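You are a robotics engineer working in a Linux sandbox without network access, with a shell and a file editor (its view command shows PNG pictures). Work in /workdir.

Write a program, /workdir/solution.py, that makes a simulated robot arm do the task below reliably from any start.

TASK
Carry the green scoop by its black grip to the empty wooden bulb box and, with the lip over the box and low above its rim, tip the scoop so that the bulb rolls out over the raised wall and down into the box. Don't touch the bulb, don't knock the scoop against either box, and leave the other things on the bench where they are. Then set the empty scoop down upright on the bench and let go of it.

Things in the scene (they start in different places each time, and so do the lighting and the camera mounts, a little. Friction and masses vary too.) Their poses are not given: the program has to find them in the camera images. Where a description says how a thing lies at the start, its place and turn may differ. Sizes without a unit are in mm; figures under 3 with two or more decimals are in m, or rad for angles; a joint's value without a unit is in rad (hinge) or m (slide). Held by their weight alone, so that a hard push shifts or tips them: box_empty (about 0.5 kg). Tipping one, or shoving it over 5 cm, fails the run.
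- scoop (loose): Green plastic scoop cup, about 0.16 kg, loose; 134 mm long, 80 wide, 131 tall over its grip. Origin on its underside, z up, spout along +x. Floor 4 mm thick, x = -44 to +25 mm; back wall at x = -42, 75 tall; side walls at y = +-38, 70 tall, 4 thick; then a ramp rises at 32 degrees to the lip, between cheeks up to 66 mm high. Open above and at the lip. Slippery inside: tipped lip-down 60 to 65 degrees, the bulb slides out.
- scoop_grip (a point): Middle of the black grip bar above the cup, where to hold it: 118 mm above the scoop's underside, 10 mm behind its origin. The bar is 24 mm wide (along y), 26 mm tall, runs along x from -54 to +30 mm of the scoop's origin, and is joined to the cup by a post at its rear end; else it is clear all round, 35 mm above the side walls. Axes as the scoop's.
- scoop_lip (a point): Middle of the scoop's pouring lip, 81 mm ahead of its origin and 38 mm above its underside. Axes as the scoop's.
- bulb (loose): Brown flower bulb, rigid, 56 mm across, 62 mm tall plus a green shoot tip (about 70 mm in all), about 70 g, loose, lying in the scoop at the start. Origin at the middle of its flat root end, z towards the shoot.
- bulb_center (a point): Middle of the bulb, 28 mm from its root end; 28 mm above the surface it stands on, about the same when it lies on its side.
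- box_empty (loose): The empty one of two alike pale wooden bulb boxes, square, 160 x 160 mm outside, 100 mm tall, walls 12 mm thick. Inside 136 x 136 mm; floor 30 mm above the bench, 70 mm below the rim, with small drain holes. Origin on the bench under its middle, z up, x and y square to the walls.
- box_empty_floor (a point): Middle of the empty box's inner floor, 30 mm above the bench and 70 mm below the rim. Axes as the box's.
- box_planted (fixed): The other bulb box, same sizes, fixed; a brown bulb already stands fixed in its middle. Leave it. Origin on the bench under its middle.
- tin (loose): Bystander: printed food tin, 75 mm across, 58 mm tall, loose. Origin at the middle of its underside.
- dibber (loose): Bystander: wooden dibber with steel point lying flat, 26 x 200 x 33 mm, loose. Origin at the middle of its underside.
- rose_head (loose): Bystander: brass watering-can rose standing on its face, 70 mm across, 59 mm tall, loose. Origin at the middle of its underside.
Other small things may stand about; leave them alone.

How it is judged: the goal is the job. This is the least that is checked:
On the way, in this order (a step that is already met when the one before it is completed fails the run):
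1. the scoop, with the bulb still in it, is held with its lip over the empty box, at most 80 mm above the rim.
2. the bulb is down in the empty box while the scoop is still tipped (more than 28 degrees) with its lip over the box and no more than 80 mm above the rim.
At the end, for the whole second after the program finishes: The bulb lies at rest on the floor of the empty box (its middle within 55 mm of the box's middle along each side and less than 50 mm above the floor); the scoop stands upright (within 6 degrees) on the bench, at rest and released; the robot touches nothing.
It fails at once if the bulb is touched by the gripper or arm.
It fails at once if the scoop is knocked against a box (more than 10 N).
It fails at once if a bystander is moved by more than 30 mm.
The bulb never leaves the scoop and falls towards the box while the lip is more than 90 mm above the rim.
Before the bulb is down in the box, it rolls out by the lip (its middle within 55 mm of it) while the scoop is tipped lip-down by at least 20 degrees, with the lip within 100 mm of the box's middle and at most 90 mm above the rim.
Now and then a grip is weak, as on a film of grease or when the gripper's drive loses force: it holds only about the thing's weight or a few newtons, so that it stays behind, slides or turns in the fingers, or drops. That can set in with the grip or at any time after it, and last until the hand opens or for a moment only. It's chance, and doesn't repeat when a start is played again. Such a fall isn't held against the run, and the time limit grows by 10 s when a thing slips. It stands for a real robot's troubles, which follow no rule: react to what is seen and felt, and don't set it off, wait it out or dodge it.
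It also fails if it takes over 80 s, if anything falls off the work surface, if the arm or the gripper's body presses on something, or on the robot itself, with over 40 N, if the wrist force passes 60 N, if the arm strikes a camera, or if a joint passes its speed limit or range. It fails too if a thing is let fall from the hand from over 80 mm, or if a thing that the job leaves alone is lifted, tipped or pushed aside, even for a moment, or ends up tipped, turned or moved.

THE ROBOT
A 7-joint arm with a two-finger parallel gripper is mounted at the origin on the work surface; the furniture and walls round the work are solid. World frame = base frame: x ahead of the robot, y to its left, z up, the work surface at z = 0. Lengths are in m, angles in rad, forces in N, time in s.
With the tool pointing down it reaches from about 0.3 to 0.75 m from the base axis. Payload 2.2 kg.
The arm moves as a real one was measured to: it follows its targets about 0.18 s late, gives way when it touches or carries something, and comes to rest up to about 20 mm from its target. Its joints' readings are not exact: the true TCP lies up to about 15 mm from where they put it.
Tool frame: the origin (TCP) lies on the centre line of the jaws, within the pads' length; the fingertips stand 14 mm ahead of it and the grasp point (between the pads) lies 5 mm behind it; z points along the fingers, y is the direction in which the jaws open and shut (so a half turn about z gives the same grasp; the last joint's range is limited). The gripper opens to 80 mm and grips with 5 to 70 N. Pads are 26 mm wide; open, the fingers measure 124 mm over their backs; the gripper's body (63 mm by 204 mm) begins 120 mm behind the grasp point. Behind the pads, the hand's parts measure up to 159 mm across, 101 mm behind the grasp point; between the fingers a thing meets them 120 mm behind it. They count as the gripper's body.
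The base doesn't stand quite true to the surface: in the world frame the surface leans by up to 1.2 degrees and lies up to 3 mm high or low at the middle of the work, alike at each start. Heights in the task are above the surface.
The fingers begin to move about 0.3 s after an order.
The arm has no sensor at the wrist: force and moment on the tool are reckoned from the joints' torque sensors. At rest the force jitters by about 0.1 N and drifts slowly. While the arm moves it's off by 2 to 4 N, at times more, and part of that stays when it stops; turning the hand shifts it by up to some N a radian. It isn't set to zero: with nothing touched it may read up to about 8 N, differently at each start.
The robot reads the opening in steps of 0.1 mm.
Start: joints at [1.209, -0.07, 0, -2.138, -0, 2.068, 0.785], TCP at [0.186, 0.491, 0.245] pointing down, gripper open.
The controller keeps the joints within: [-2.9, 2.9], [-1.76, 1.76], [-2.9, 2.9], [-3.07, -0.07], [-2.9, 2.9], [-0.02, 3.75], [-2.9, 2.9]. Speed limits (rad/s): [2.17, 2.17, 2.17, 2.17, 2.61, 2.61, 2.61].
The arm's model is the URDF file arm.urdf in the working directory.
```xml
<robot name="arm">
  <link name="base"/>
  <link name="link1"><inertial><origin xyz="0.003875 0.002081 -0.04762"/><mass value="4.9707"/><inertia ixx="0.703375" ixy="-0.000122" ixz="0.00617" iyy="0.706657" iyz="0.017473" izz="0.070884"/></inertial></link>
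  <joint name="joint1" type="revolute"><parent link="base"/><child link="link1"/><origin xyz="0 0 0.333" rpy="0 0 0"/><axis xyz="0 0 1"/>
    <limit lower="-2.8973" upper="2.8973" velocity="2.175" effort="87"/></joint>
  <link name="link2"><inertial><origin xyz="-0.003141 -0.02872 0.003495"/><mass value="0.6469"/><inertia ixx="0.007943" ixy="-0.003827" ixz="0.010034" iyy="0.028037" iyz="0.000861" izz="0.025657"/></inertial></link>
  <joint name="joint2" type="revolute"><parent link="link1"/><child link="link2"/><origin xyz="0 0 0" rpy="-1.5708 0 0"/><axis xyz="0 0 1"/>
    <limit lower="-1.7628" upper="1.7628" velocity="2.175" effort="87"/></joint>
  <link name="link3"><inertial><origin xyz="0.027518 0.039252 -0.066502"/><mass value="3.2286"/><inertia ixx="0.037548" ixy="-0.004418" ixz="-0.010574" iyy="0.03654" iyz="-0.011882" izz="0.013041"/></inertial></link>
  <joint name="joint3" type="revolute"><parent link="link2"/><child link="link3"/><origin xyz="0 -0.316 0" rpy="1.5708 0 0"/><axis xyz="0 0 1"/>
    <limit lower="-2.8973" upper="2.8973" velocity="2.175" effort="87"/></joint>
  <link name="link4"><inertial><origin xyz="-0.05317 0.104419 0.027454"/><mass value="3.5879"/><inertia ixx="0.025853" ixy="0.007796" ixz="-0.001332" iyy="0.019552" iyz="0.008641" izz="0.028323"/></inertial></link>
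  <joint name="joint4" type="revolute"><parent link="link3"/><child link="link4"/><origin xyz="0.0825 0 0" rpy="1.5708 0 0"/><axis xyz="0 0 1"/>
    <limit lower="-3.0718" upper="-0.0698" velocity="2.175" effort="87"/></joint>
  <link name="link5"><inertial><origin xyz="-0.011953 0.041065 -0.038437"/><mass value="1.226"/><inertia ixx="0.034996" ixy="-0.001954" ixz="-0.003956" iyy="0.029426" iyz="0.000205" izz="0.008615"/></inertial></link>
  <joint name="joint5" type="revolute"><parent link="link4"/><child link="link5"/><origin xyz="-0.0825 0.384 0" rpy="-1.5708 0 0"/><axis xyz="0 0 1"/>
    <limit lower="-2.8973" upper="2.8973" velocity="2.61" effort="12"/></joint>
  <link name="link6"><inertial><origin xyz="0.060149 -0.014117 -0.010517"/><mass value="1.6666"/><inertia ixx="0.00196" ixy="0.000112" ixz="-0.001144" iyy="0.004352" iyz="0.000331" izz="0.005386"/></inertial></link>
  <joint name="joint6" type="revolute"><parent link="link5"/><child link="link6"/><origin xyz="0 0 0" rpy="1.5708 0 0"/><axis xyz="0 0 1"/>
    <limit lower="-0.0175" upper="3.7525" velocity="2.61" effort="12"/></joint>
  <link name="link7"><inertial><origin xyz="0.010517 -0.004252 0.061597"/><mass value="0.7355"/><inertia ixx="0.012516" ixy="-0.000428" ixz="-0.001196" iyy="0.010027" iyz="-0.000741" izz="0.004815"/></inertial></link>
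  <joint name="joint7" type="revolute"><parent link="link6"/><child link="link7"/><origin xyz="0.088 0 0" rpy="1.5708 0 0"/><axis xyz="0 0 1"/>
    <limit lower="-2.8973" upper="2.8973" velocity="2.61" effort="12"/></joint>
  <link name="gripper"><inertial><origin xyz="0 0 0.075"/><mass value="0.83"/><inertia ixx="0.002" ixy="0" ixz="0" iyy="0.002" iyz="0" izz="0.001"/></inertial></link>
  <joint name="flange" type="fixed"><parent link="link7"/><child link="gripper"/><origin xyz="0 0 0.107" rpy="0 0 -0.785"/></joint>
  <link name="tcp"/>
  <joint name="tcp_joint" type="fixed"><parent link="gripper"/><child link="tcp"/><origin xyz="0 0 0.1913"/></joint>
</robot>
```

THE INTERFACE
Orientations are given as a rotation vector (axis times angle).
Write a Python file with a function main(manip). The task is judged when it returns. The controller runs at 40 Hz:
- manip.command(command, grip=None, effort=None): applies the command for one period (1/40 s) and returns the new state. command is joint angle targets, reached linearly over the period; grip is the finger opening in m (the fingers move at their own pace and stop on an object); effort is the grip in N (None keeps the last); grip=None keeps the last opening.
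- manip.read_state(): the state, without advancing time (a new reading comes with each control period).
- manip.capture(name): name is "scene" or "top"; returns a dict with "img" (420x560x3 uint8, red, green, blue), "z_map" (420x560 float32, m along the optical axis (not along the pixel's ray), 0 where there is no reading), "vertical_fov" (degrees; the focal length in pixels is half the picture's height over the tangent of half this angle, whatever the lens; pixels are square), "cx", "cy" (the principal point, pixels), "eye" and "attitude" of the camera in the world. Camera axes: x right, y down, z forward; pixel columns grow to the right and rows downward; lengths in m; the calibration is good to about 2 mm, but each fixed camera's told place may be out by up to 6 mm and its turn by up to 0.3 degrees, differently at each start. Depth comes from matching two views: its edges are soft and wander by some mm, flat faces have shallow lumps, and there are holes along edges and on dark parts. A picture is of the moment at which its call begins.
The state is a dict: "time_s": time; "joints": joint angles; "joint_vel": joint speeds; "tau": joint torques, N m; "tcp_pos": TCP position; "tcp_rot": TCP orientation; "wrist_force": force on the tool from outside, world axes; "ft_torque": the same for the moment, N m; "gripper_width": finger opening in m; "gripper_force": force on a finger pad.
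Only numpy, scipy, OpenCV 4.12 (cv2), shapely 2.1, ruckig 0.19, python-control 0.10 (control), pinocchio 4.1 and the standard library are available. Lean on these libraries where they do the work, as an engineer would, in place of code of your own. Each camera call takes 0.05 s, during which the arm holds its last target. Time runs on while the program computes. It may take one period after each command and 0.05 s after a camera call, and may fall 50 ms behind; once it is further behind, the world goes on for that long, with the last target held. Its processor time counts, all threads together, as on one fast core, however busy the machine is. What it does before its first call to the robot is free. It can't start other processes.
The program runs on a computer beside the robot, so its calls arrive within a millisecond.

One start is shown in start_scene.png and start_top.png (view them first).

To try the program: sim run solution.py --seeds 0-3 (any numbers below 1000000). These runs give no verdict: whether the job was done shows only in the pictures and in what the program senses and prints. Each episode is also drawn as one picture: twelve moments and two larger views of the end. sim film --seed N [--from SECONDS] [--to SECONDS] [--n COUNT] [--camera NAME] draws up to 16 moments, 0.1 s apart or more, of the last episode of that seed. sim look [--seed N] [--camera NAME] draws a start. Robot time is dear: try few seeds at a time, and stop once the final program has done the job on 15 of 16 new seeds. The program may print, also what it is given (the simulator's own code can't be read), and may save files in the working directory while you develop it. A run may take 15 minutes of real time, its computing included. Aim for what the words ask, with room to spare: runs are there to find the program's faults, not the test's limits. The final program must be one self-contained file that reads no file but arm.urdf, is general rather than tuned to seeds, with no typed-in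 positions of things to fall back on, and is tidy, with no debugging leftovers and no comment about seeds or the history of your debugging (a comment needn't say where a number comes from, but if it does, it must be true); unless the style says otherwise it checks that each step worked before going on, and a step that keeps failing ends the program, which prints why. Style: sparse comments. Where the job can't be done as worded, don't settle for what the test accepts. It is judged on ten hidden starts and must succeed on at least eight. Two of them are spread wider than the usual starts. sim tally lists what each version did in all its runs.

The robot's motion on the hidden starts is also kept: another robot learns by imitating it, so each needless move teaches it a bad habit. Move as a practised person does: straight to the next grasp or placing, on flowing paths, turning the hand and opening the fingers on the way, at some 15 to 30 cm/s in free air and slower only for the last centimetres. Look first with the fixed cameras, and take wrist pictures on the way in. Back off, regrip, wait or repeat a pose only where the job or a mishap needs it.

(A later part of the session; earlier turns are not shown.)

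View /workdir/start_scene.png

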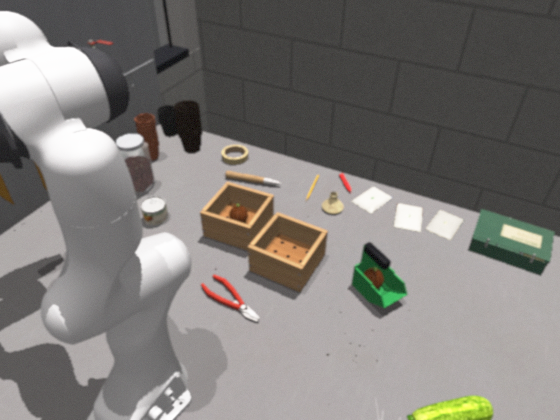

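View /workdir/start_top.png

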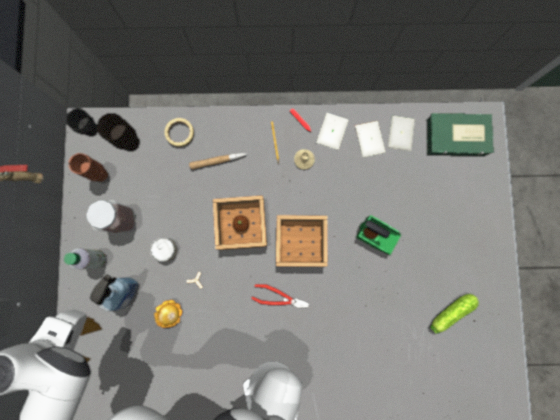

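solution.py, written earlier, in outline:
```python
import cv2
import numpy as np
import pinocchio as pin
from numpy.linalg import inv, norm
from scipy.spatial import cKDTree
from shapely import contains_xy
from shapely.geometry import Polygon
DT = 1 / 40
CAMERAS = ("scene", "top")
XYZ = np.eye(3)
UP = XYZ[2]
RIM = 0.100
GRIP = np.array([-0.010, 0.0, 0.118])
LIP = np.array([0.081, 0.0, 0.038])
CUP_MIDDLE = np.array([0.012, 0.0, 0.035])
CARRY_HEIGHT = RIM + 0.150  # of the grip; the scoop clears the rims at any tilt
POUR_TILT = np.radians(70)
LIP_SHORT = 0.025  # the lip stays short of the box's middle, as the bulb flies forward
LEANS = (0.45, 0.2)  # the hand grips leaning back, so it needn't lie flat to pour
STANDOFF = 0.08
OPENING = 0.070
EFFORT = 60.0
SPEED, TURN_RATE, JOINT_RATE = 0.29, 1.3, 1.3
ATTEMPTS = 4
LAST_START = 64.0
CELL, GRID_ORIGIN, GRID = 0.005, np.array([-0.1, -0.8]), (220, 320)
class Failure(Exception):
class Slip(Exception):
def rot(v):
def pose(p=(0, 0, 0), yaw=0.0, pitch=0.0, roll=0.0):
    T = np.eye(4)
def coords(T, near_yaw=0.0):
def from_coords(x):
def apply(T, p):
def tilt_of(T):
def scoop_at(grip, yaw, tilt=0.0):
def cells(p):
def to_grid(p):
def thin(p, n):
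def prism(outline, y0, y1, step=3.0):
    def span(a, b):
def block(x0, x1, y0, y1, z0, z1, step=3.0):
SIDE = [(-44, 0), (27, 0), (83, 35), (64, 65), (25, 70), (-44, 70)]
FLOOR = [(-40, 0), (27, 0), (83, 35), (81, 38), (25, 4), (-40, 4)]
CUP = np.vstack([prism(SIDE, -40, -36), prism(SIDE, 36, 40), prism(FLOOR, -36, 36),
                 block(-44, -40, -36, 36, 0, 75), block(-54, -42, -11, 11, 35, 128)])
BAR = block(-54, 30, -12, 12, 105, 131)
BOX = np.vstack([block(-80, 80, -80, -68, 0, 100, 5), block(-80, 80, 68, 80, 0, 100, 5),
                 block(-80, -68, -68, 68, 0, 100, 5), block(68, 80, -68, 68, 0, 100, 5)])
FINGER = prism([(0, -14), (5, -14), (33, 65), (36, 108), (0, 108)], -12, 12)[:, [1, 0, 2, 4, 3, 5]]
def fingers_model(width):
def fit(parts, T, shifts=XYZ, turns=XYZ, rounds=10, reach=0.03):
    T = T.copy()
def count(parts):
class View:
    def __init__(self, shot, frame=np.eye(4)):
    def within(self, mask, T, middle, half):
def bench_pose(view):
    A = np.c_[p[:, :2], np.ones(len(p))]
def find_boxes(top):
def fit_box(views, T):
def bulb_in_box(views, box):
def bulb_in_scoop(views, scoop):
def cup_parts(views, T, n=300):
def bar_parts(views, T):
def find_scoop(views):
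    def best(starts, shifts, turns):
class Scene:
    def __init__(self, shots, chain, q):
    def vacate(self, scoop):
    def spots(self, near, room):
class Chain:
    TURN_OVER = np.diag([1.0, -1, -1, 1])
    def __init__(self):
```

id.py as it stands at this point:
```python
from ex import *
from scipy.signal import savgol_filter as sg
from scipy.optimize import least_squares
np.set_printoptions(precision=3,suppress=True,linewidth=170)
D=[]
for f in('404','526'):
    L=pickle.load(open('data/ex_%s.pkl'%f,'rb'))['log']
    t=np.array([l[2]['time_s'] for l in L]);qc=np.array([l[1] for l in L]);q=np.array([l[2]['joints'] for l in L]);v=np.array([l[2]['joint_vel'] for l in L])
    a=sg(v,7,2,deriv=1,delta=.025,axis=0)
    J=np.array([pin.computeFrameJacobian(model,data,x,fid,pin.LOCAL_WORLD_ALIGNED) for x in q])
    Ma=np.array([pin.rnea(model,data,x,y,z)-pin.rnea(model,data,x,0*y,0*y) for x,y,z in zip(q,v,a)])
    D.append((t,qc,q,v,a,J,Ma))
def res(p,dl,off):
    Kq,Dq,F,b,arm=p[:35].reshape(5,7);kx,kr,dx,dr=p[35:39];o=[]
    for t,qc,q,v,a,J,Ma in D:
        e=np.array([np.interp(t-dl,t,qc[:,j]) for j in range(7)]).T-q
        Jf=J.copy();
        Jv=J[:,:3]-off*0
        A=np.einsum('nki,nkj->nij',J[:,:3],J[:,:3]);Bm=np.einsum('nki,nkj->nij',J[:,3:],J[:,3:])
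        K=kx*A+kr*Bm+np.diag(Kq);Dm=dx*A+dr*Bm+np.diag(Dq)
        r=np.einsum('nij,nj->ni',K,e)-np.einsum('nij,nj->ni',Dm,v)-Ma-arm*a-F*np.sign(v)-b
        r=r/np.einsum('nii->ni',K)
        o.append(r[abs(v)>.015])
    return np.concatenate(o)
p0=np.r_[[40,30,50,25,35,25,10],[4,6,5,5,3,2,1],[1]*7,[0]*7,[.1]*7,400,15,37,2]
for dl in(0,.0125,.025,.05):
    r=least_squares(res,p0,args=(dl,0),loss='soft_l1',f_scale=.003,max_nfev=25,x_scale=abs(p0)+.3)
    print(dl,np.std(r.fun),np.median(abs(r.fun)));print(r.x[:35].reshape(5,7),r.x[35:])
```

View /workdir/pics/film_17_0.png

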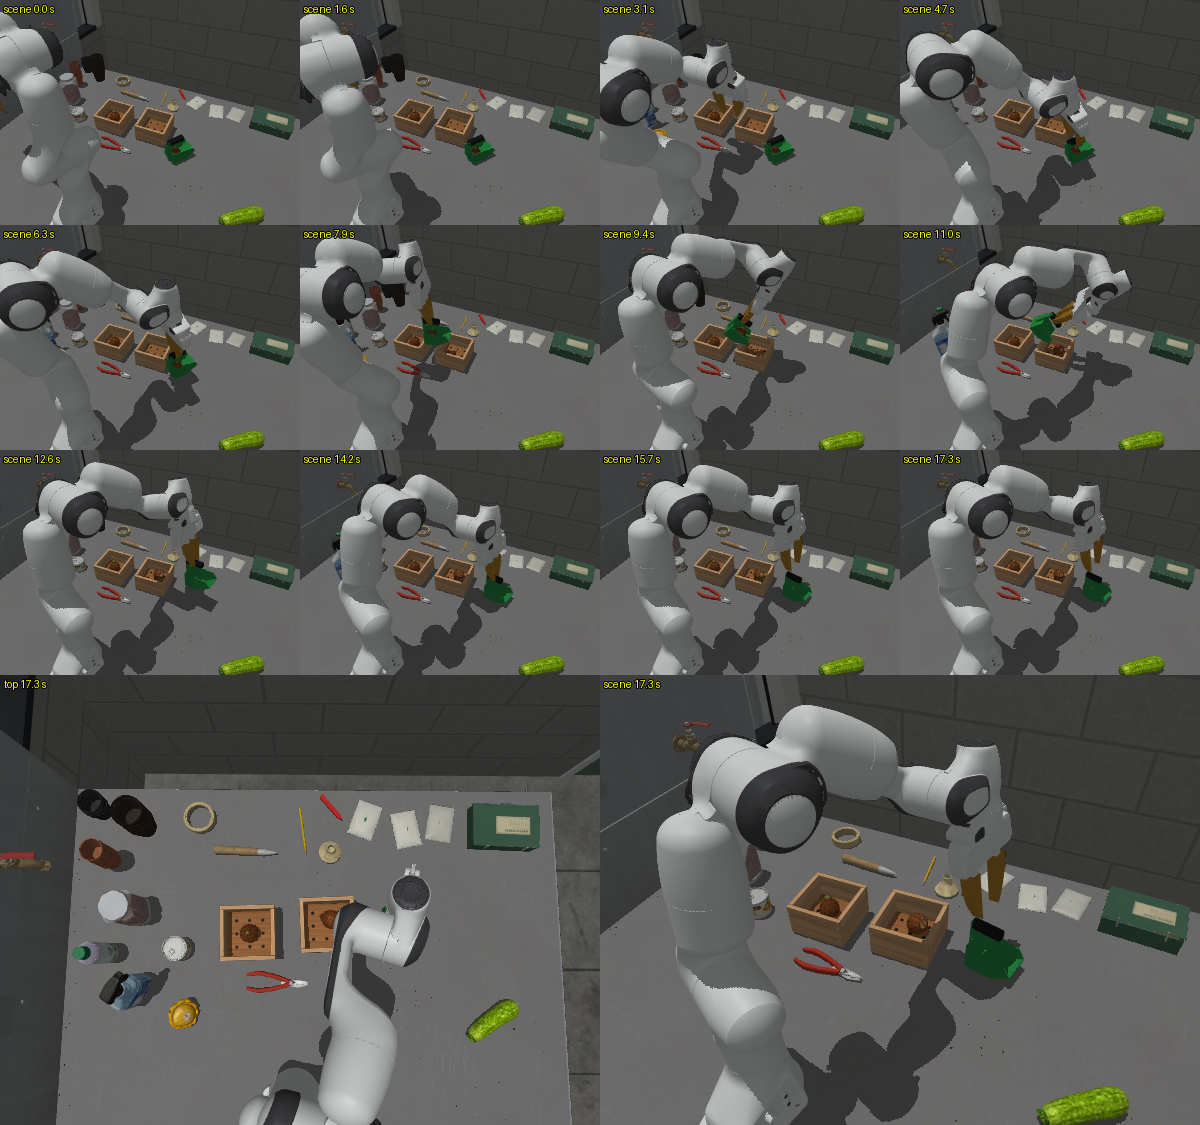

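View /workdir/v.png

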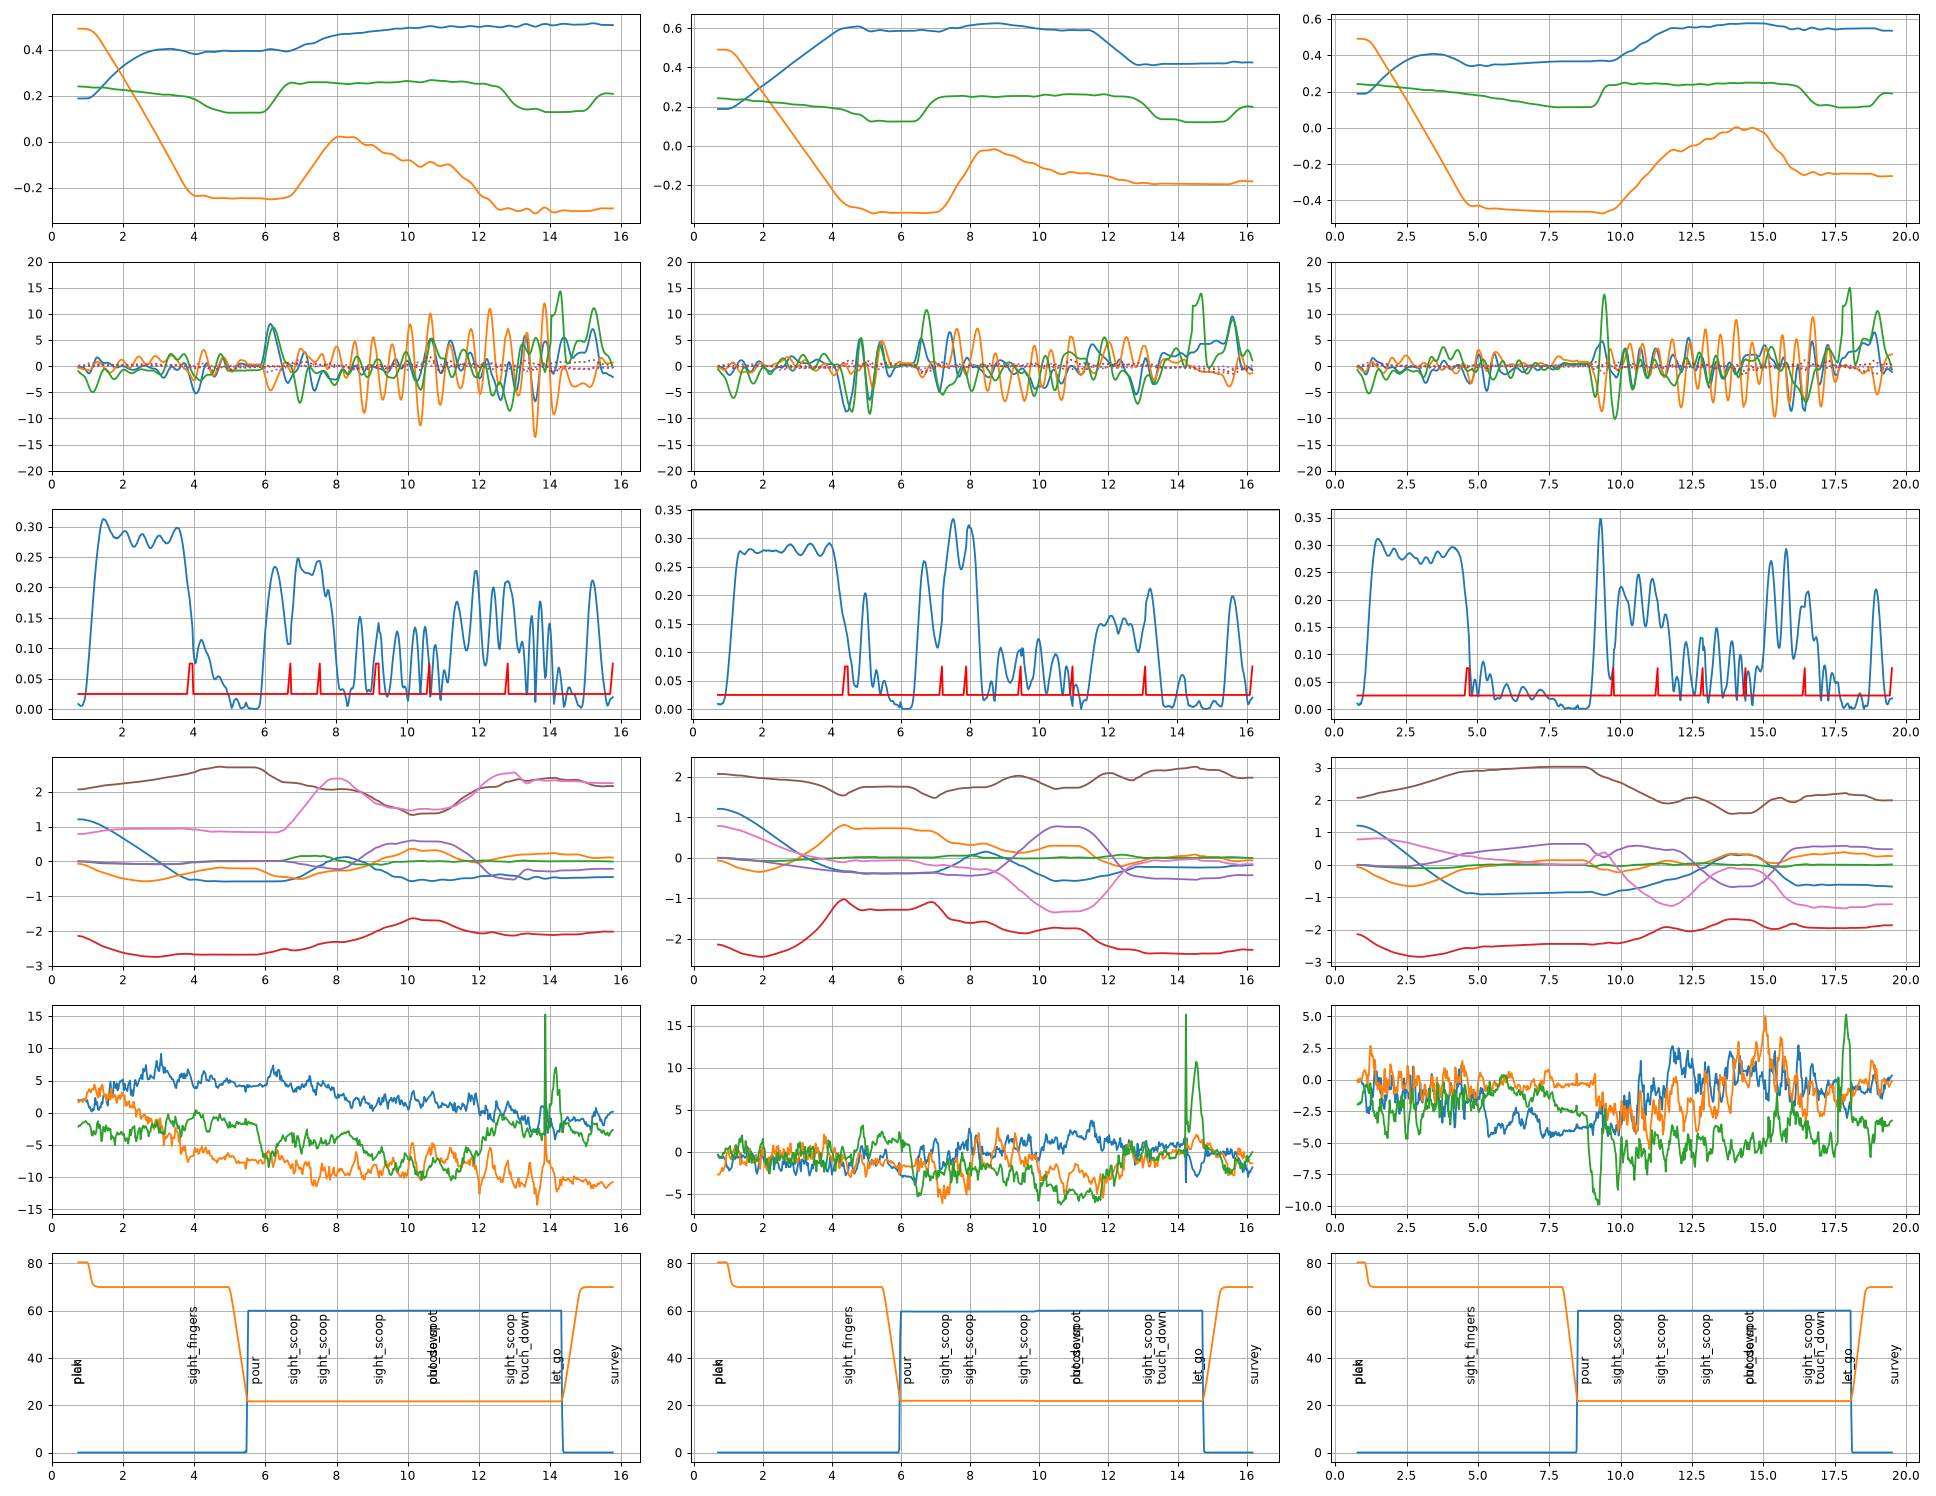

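```bash
cd /workdir; python3 - <<'E'
s=open('id.py').read()
s=s.replace("for f in('404','526'):","import glob\nfor f in glob.glob('data/ex_*')+glob.glob('data/r_*'):").replace("open('data/ex_%s.pkl'%f,'rb'))['log']","open(f,'rb'))['log']\n    if 'r_' in f: L=[(0,l[0],l[1]) for l in L[3:]]")
s=s.replace("a=sg(v,7,2,deriv=1,delta=.025,axis=0)","a=np.gradient(sg(v,5,2,axis=0),t,axis=0)").replace("(0,.0125,.025,.05)","(.025,.05,.075,.1)")
open('id2.py','w').write(s)
E
python3 id2.py
cat > fv.py <<'E'
import sys,pickle,glob,numpy as np,matplotlib; matplotlib.use('Agg'); import matplotlib.pyplot as plt
from solution import *
ch=Chain();F=sys.argv[1:]
fig,ax=plt.subplots(2,len(F),figsize=(22,11))
for c,f in enumerate(F):
    d=pickle.load(open(f,'rb'))
    for n,st,sh in d['cap'][2:4]:
        H=inv(d['bench'])@ch.hand(np.array(st['joints']));v=View(sh,d['frames'][n])
        p=apply(inv(H),v.within(v.amber,H,[0,0,.06],[.04,.1,.08]))*1e3
        o=apply(inv(H),v.within(v.solid&~v.amber,H,[0,0,.09],[.05,.12,.1]))*1e3
        for r in (0,1):
            ax[r,c].plot(o[:,1-r],o[:,2],'.',c='0.7',ms=2);ax[r,c].plot(p[:,1-r],p[:,2],'r.' if n=='top' else 'b.',ms=3)
    m=fingers_model(.07)*1e3;e=H[:3,:3].T@d['offset']*1e3
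    ax[0,c].plot(np.array([35,40,68,71,35,35])+e[1],np.array([-14,-14,65,108,108,-14])+e[2],'g');ax[0,c].plot(-np.array([35,40,68,71,35,35])+e[1],np.array([-14,-14,65,108,108,-14])+e[2],'g')
    for r in (0,1): ax[r,c].set_aspect('equal');ax[r,c].grid()
plt.tight_layout();plt.savefig('v.png',dpi=88)
E
python3 fv.py data/r_49_-9.pkl data/r_59_-11.pkl data/r_57_0.pkl
```

View /workdir/v.png

```text
0.025 0.0045289126041129476 0.002342002831821493
[[ 87.69   43.835  78.082  24.026 132.138  67.387  20.294]
 [ 13.346   8.602  10.102   6.882  17.153   8.943   2.835]
 [  1.015   1.106   1.016   0.818   3.258   1.808   0.959]
 [ -0.851  -1.835   0.109   1.857  -0.046   0.033   0.014]
 [  0.577   0.53    0.653   0.524   0.833   0.577   0.213]] [273.677  25.403  29.302   4.418]
0.05 0.003808175968012935 0.002069825947195046
[[ 94.089  57.063  74.043  25.976 144.348  73.439  19.315]
 [ 11.818  10.114   7.781   6.76   15.339   8.111   2.255]
 [  1.081   1.364   0.989   0.936   3.541   1.953   0.963]
 [ -0.91   -2.167   0.09    2.074  -0.029   0.061   0.013]
 [  0.341   0.533   0.383   0.404   0.446   0.363   0.131]] [313.456  27.858  27.748   4.122]
0.075 0.0036749910939390855 0.0019944459811014003
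[[112.534  72.208  82.458  30.367 163.508  80.538  19.14 ]
 [ 11.105  11.444   6.663   6.945  13.435   6.988   1.784]
 [  1.328   1.65    1.104   1.117   3.987   2.15    1.025]
 [ -1.058  -2.564   0.142   2.357  -0.014   0.101   0.009]
 [  0.091   0.462   0.132   0.288   0.067   0.131   0.06 ]] [356.411  32.62   23.657   3.979]
0.1 0.003887572236728636 0.0021552105879406036
[[148.203  90.356 109.063  40.233 194.999  91.064  22.395]
 [ 10.755  12.635   6.561   7.754  11.149   5.627   1.558]
 [  1.797   1.985   1.403   1.435   4.735   2.463   1.229]
 [ -1.31   -3.076   0.268   2.784  -0.005   0.157   0.006]
 [ -0.206   0.341  -0.146   0.171  -0.341  -0.111   0.002]] [409.596  40.956  16.684   3.944]
```

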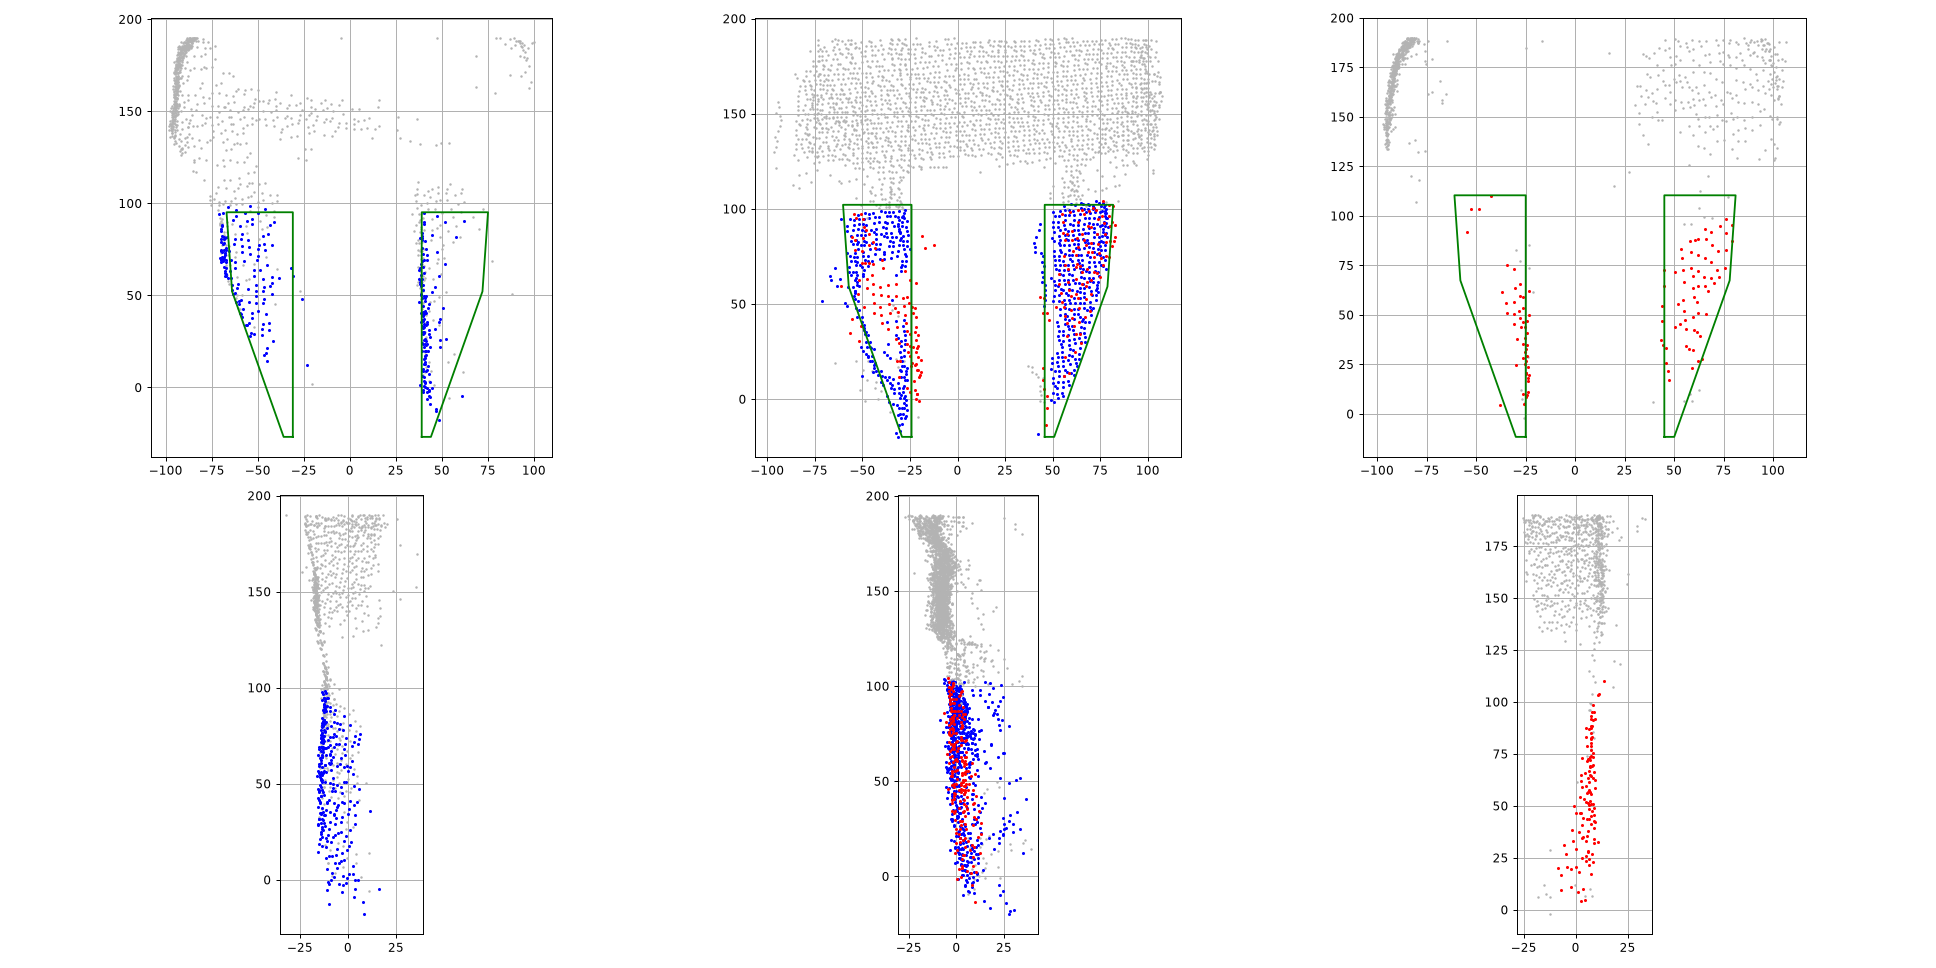

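```bash
cd /workdir; cat > ctl2.py <<'E'
import pickle,numpy as np,pinocchio as pin
import solution as S
np.set_printoptions(precision=1,suppress=True,linewidth=170)
PP={.075:(np.array([[112,72,82,30,163,80,19],[11.1,11.4,6.7,6.9,13.4,7,1.8],[1.33,1.65,1.1,1.12,4,2.15,1.02],[-1.06,-2.56,.14,2.36,0,.1,0],[.09,.46,.13,.29,.07,.13,.06]]),(356,32.6,23.7,4)),
.05:(np.array([[94,57,74,26,144,73,19],[11.8,10.1,7.8,6.8,15.3,8.1,2.25],[1.08,1.36,.99,.94,3.5,1.95,.96],[-.91,-2.17,.09,2.07,0,.06,0],[.34,.53,.38,.4,.45,.36,.13]]),(313,27.9,27.7,4.1))}
ch=S.Chain();model,data=ch.model,ch.model.createData()
class Sim:
    def __init__(s,q,dl): s.q=q.copy();s.v=np.zeros(7);s.C=[q.copy()]*6;s.t=0;s.dl=dl
    def read_state(s): return dict(time_s=s.t,joints=s.q.copy())
    def command(s,c,*a):
        (Kq,Dq,F,b,arm),(kx,kr,dx,dr)=PP[s.dl];s.C.append(c);q,v=s.q,s.v
        J=pin.computeFrameJacobian(model,data,q,ch.tcp,pin.LOCAL_WORLD_ALIGNED);A=J[:3].T@J[:3];B=J[3:].T@J[3:]
        K=kx*A+kr*B+np.diag(Kq);D=dx*A+dr*B+np.diag(Dq);M=pin.crba(model,data,q);M=np.triu(M)+np.triu(M,1).T+np.diag(arm)
        n=round(s.dl/.025);h=.005
        for k in range(5):
            c=s.C[-2-n]+(s.C[-1-n]-s.C[-2-n])*(k+1)/5
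            v=np.linalg.solve(M+h*D+h*np.diag(F/np.maximum(abs(v),1e-3)),M@v+h*(K@(c-q)-b));q=q+h*v
        s.q,s.v=q,v;s.t+=.025;return s.read_state()
def run(dl):
    m=Sim(np.array([1.209,-.07,0,-2.138,0,2.068,.785]),dl);a=S.Arm(m,ch,np.eye(4));y=a.goal[3];E=[];W=[]
    def w(): E.append((a.hand()[:3,3]-a.reference(a.t-a.DELAY)[:3])*1e3)
    a.watch=w
    for g,o,v,tr in [([.57,-.3,.19,y-.6,-.45,0],0,.29,1.3),([.59,-.33,.115,y-.6,-.45,0],.45,.12,1.3),None,([.59,-.33,.25,y-.6,-.45,0],0,.25,1.3),([.5,0,.25,y+.1,-.45,0],.45,.29,1.3),([.47,.13,.25,y+.1,.77,0],.25,.29,.7),None,([.45,-.25,.25,y-.5,-.45,0],0,.29,1),([.45,-.25,.13,y-.5,-.45,0],.5,.2,1),([.45,-.25,.115,y-.5,-.45,0],.2,.04,1)] if 0 else []: pass
    for it in [([.57,-.3,.19,y-.6,-.45,0],0,.29,1.3),([.59,-.33,.115,y-.6,-.45,0],.45,.12,1.3),None,([.59,-.33,.25,y-.6,-.45,0],0,.25,1.3),([.5,0,.25,y+.1,-.45,0],.45,.29,1.3),([.47,.13,.25,y+.1,.77,0],.25,.29,.7),None,([.45,-.25,.25,y-.5,-.45,0],0,.29,1),([.45,-.25,.13,y-.5,-.45,0],.5,.2,1),([.45,-.25,.115,y-.5,-.45,0],.2,.04,1),None]:
        if it is None: a.run(a.end+.5);W.append(np.linalg.norm(E[-1]))
        else: a.move(np.array(it[0]),*it[1:])
    E=np.array(E);e=np.linalg.norm(E,axis=1)
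    return np.array([e.mean(),np.percentile(e,90),e.max(),np.linalg.norm(np.diff(E,axis=0),axis=1).mean()*40,*W])
F0=S.Arm.FRICTION.copy();L0=S.Arm.LAG.copy()
for kp,ki,ff,L in [(1.3,2,1,L0),(.5,1.5,1,L0),(.5,1.5,1.6,L0),(.3,1.5,1.6,L0),(.5,2.5,1,L0),(.5,2.5,0,L0),(.7,2,1,L0),(.5,2,1,L0-.02),(.5,2,1.6,L0-.02),(.5,2,1,np.full(7,.18)),(.5,2,1.6,np.full(7,.17)),(.5,2,1.6,np.array([.16,.19,.15,.2,.16,.17,.16]))]:
    S.Arm.GAIN,S.Arm.INTEGRAL_GAIN,S.Arm.FRICTION,S.Arm.LAG=kp,ki,F0*ff,L
    print(kp,ki,ff,(L[:4]*100),run(.05),run(.075))
E
python3 ctl2.py
```

```text
1.3 2 1 [16. 22. 15. 23.] [ 3.3  6.3 10.4 23.9  1.9  1.8  2.6] [ 5.7 10.3 16.  59.1  4.5  2.2  3.5]
0.5 1.5 1 [16. 22. 15. 23.] [ 4.5  8.8 14.7 21.1  2.5  3.1  3.6] [ 4.6  8.6 17.2 24.6  2.6  2.8  3.2]
0.5 1.5 1.6 [16. 22. 15. 23.] [ 5.4 10.5 21.4 24.2  3.4  2.9  4.5] [ 5.4 10.3 24.1 28.5  3.4  3.1  3.9]
0.3 1.5 1.6 [16. 22. 15. 23.] [ 6.1 12.  24.  25.6  3.8  3.5  5.3] [ 6.1 11.5 27.1 28.6  3.6  3.6  4.6]
0.5 2.5 1 [16. 22. 15. 23.] [ 4.3  8.6 16.5 23.2  2.1  2.9  1.8] [ 4.5  8.4 19.6 27.2  2.5  2.9  1.2]
0.5 2.5 0 [16. 22. 15. 23.] [ 4.3  8.5 13.  24.5  2.9  3.5  1. ] [ 4.6  9.2 13.8 29.4  3.6  3.   0.8]
0.7 2 1 [16. 22. 15. 23.] [ 4.   7.7 14.2 21.8  2.2  2.7  2.7] [ 4.3  8.2 16.4 27.7  2.8  2.5  2.3]
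0.5 2 1 [14. 20. 13. 21.] [ 4.3  8.4 12.5 22.2  1.5  2.4  2.6] [ 4.5  8.8 15.3 25.6  1.5  2.6  2.5]
0.5 2 1.6 [14. 20. 13. 21.] [ 4.9  9.1 19.1 24.6  2.5  1.5  3.5] [ 5.1  9.7 22.  28.7  2.6  1.6  3. ]
0.5 2 1 [18. 18. 18. 18.] [ 4.9  8.5 14.7 21.6  3.2  4.8  1.1] [ 5.   9.  16.7 25.4  3.2  5.   0.7]
0.5 2 1.6 [17. 17. 17. 17.] [ 5.5  9.5 17.8 24.6  3.4  4.1  1.9] [ 5.6 10.  20.5 29.3  3.9  4.1  1.5]
0.5 2 1.6 [16. 19. 15. 20.] [ 5.   9.  19.4 24.4  3.2  2.6  2.9] [ 5.1  9.7 22.5 28.9  3.6  2.6  2.4]
```

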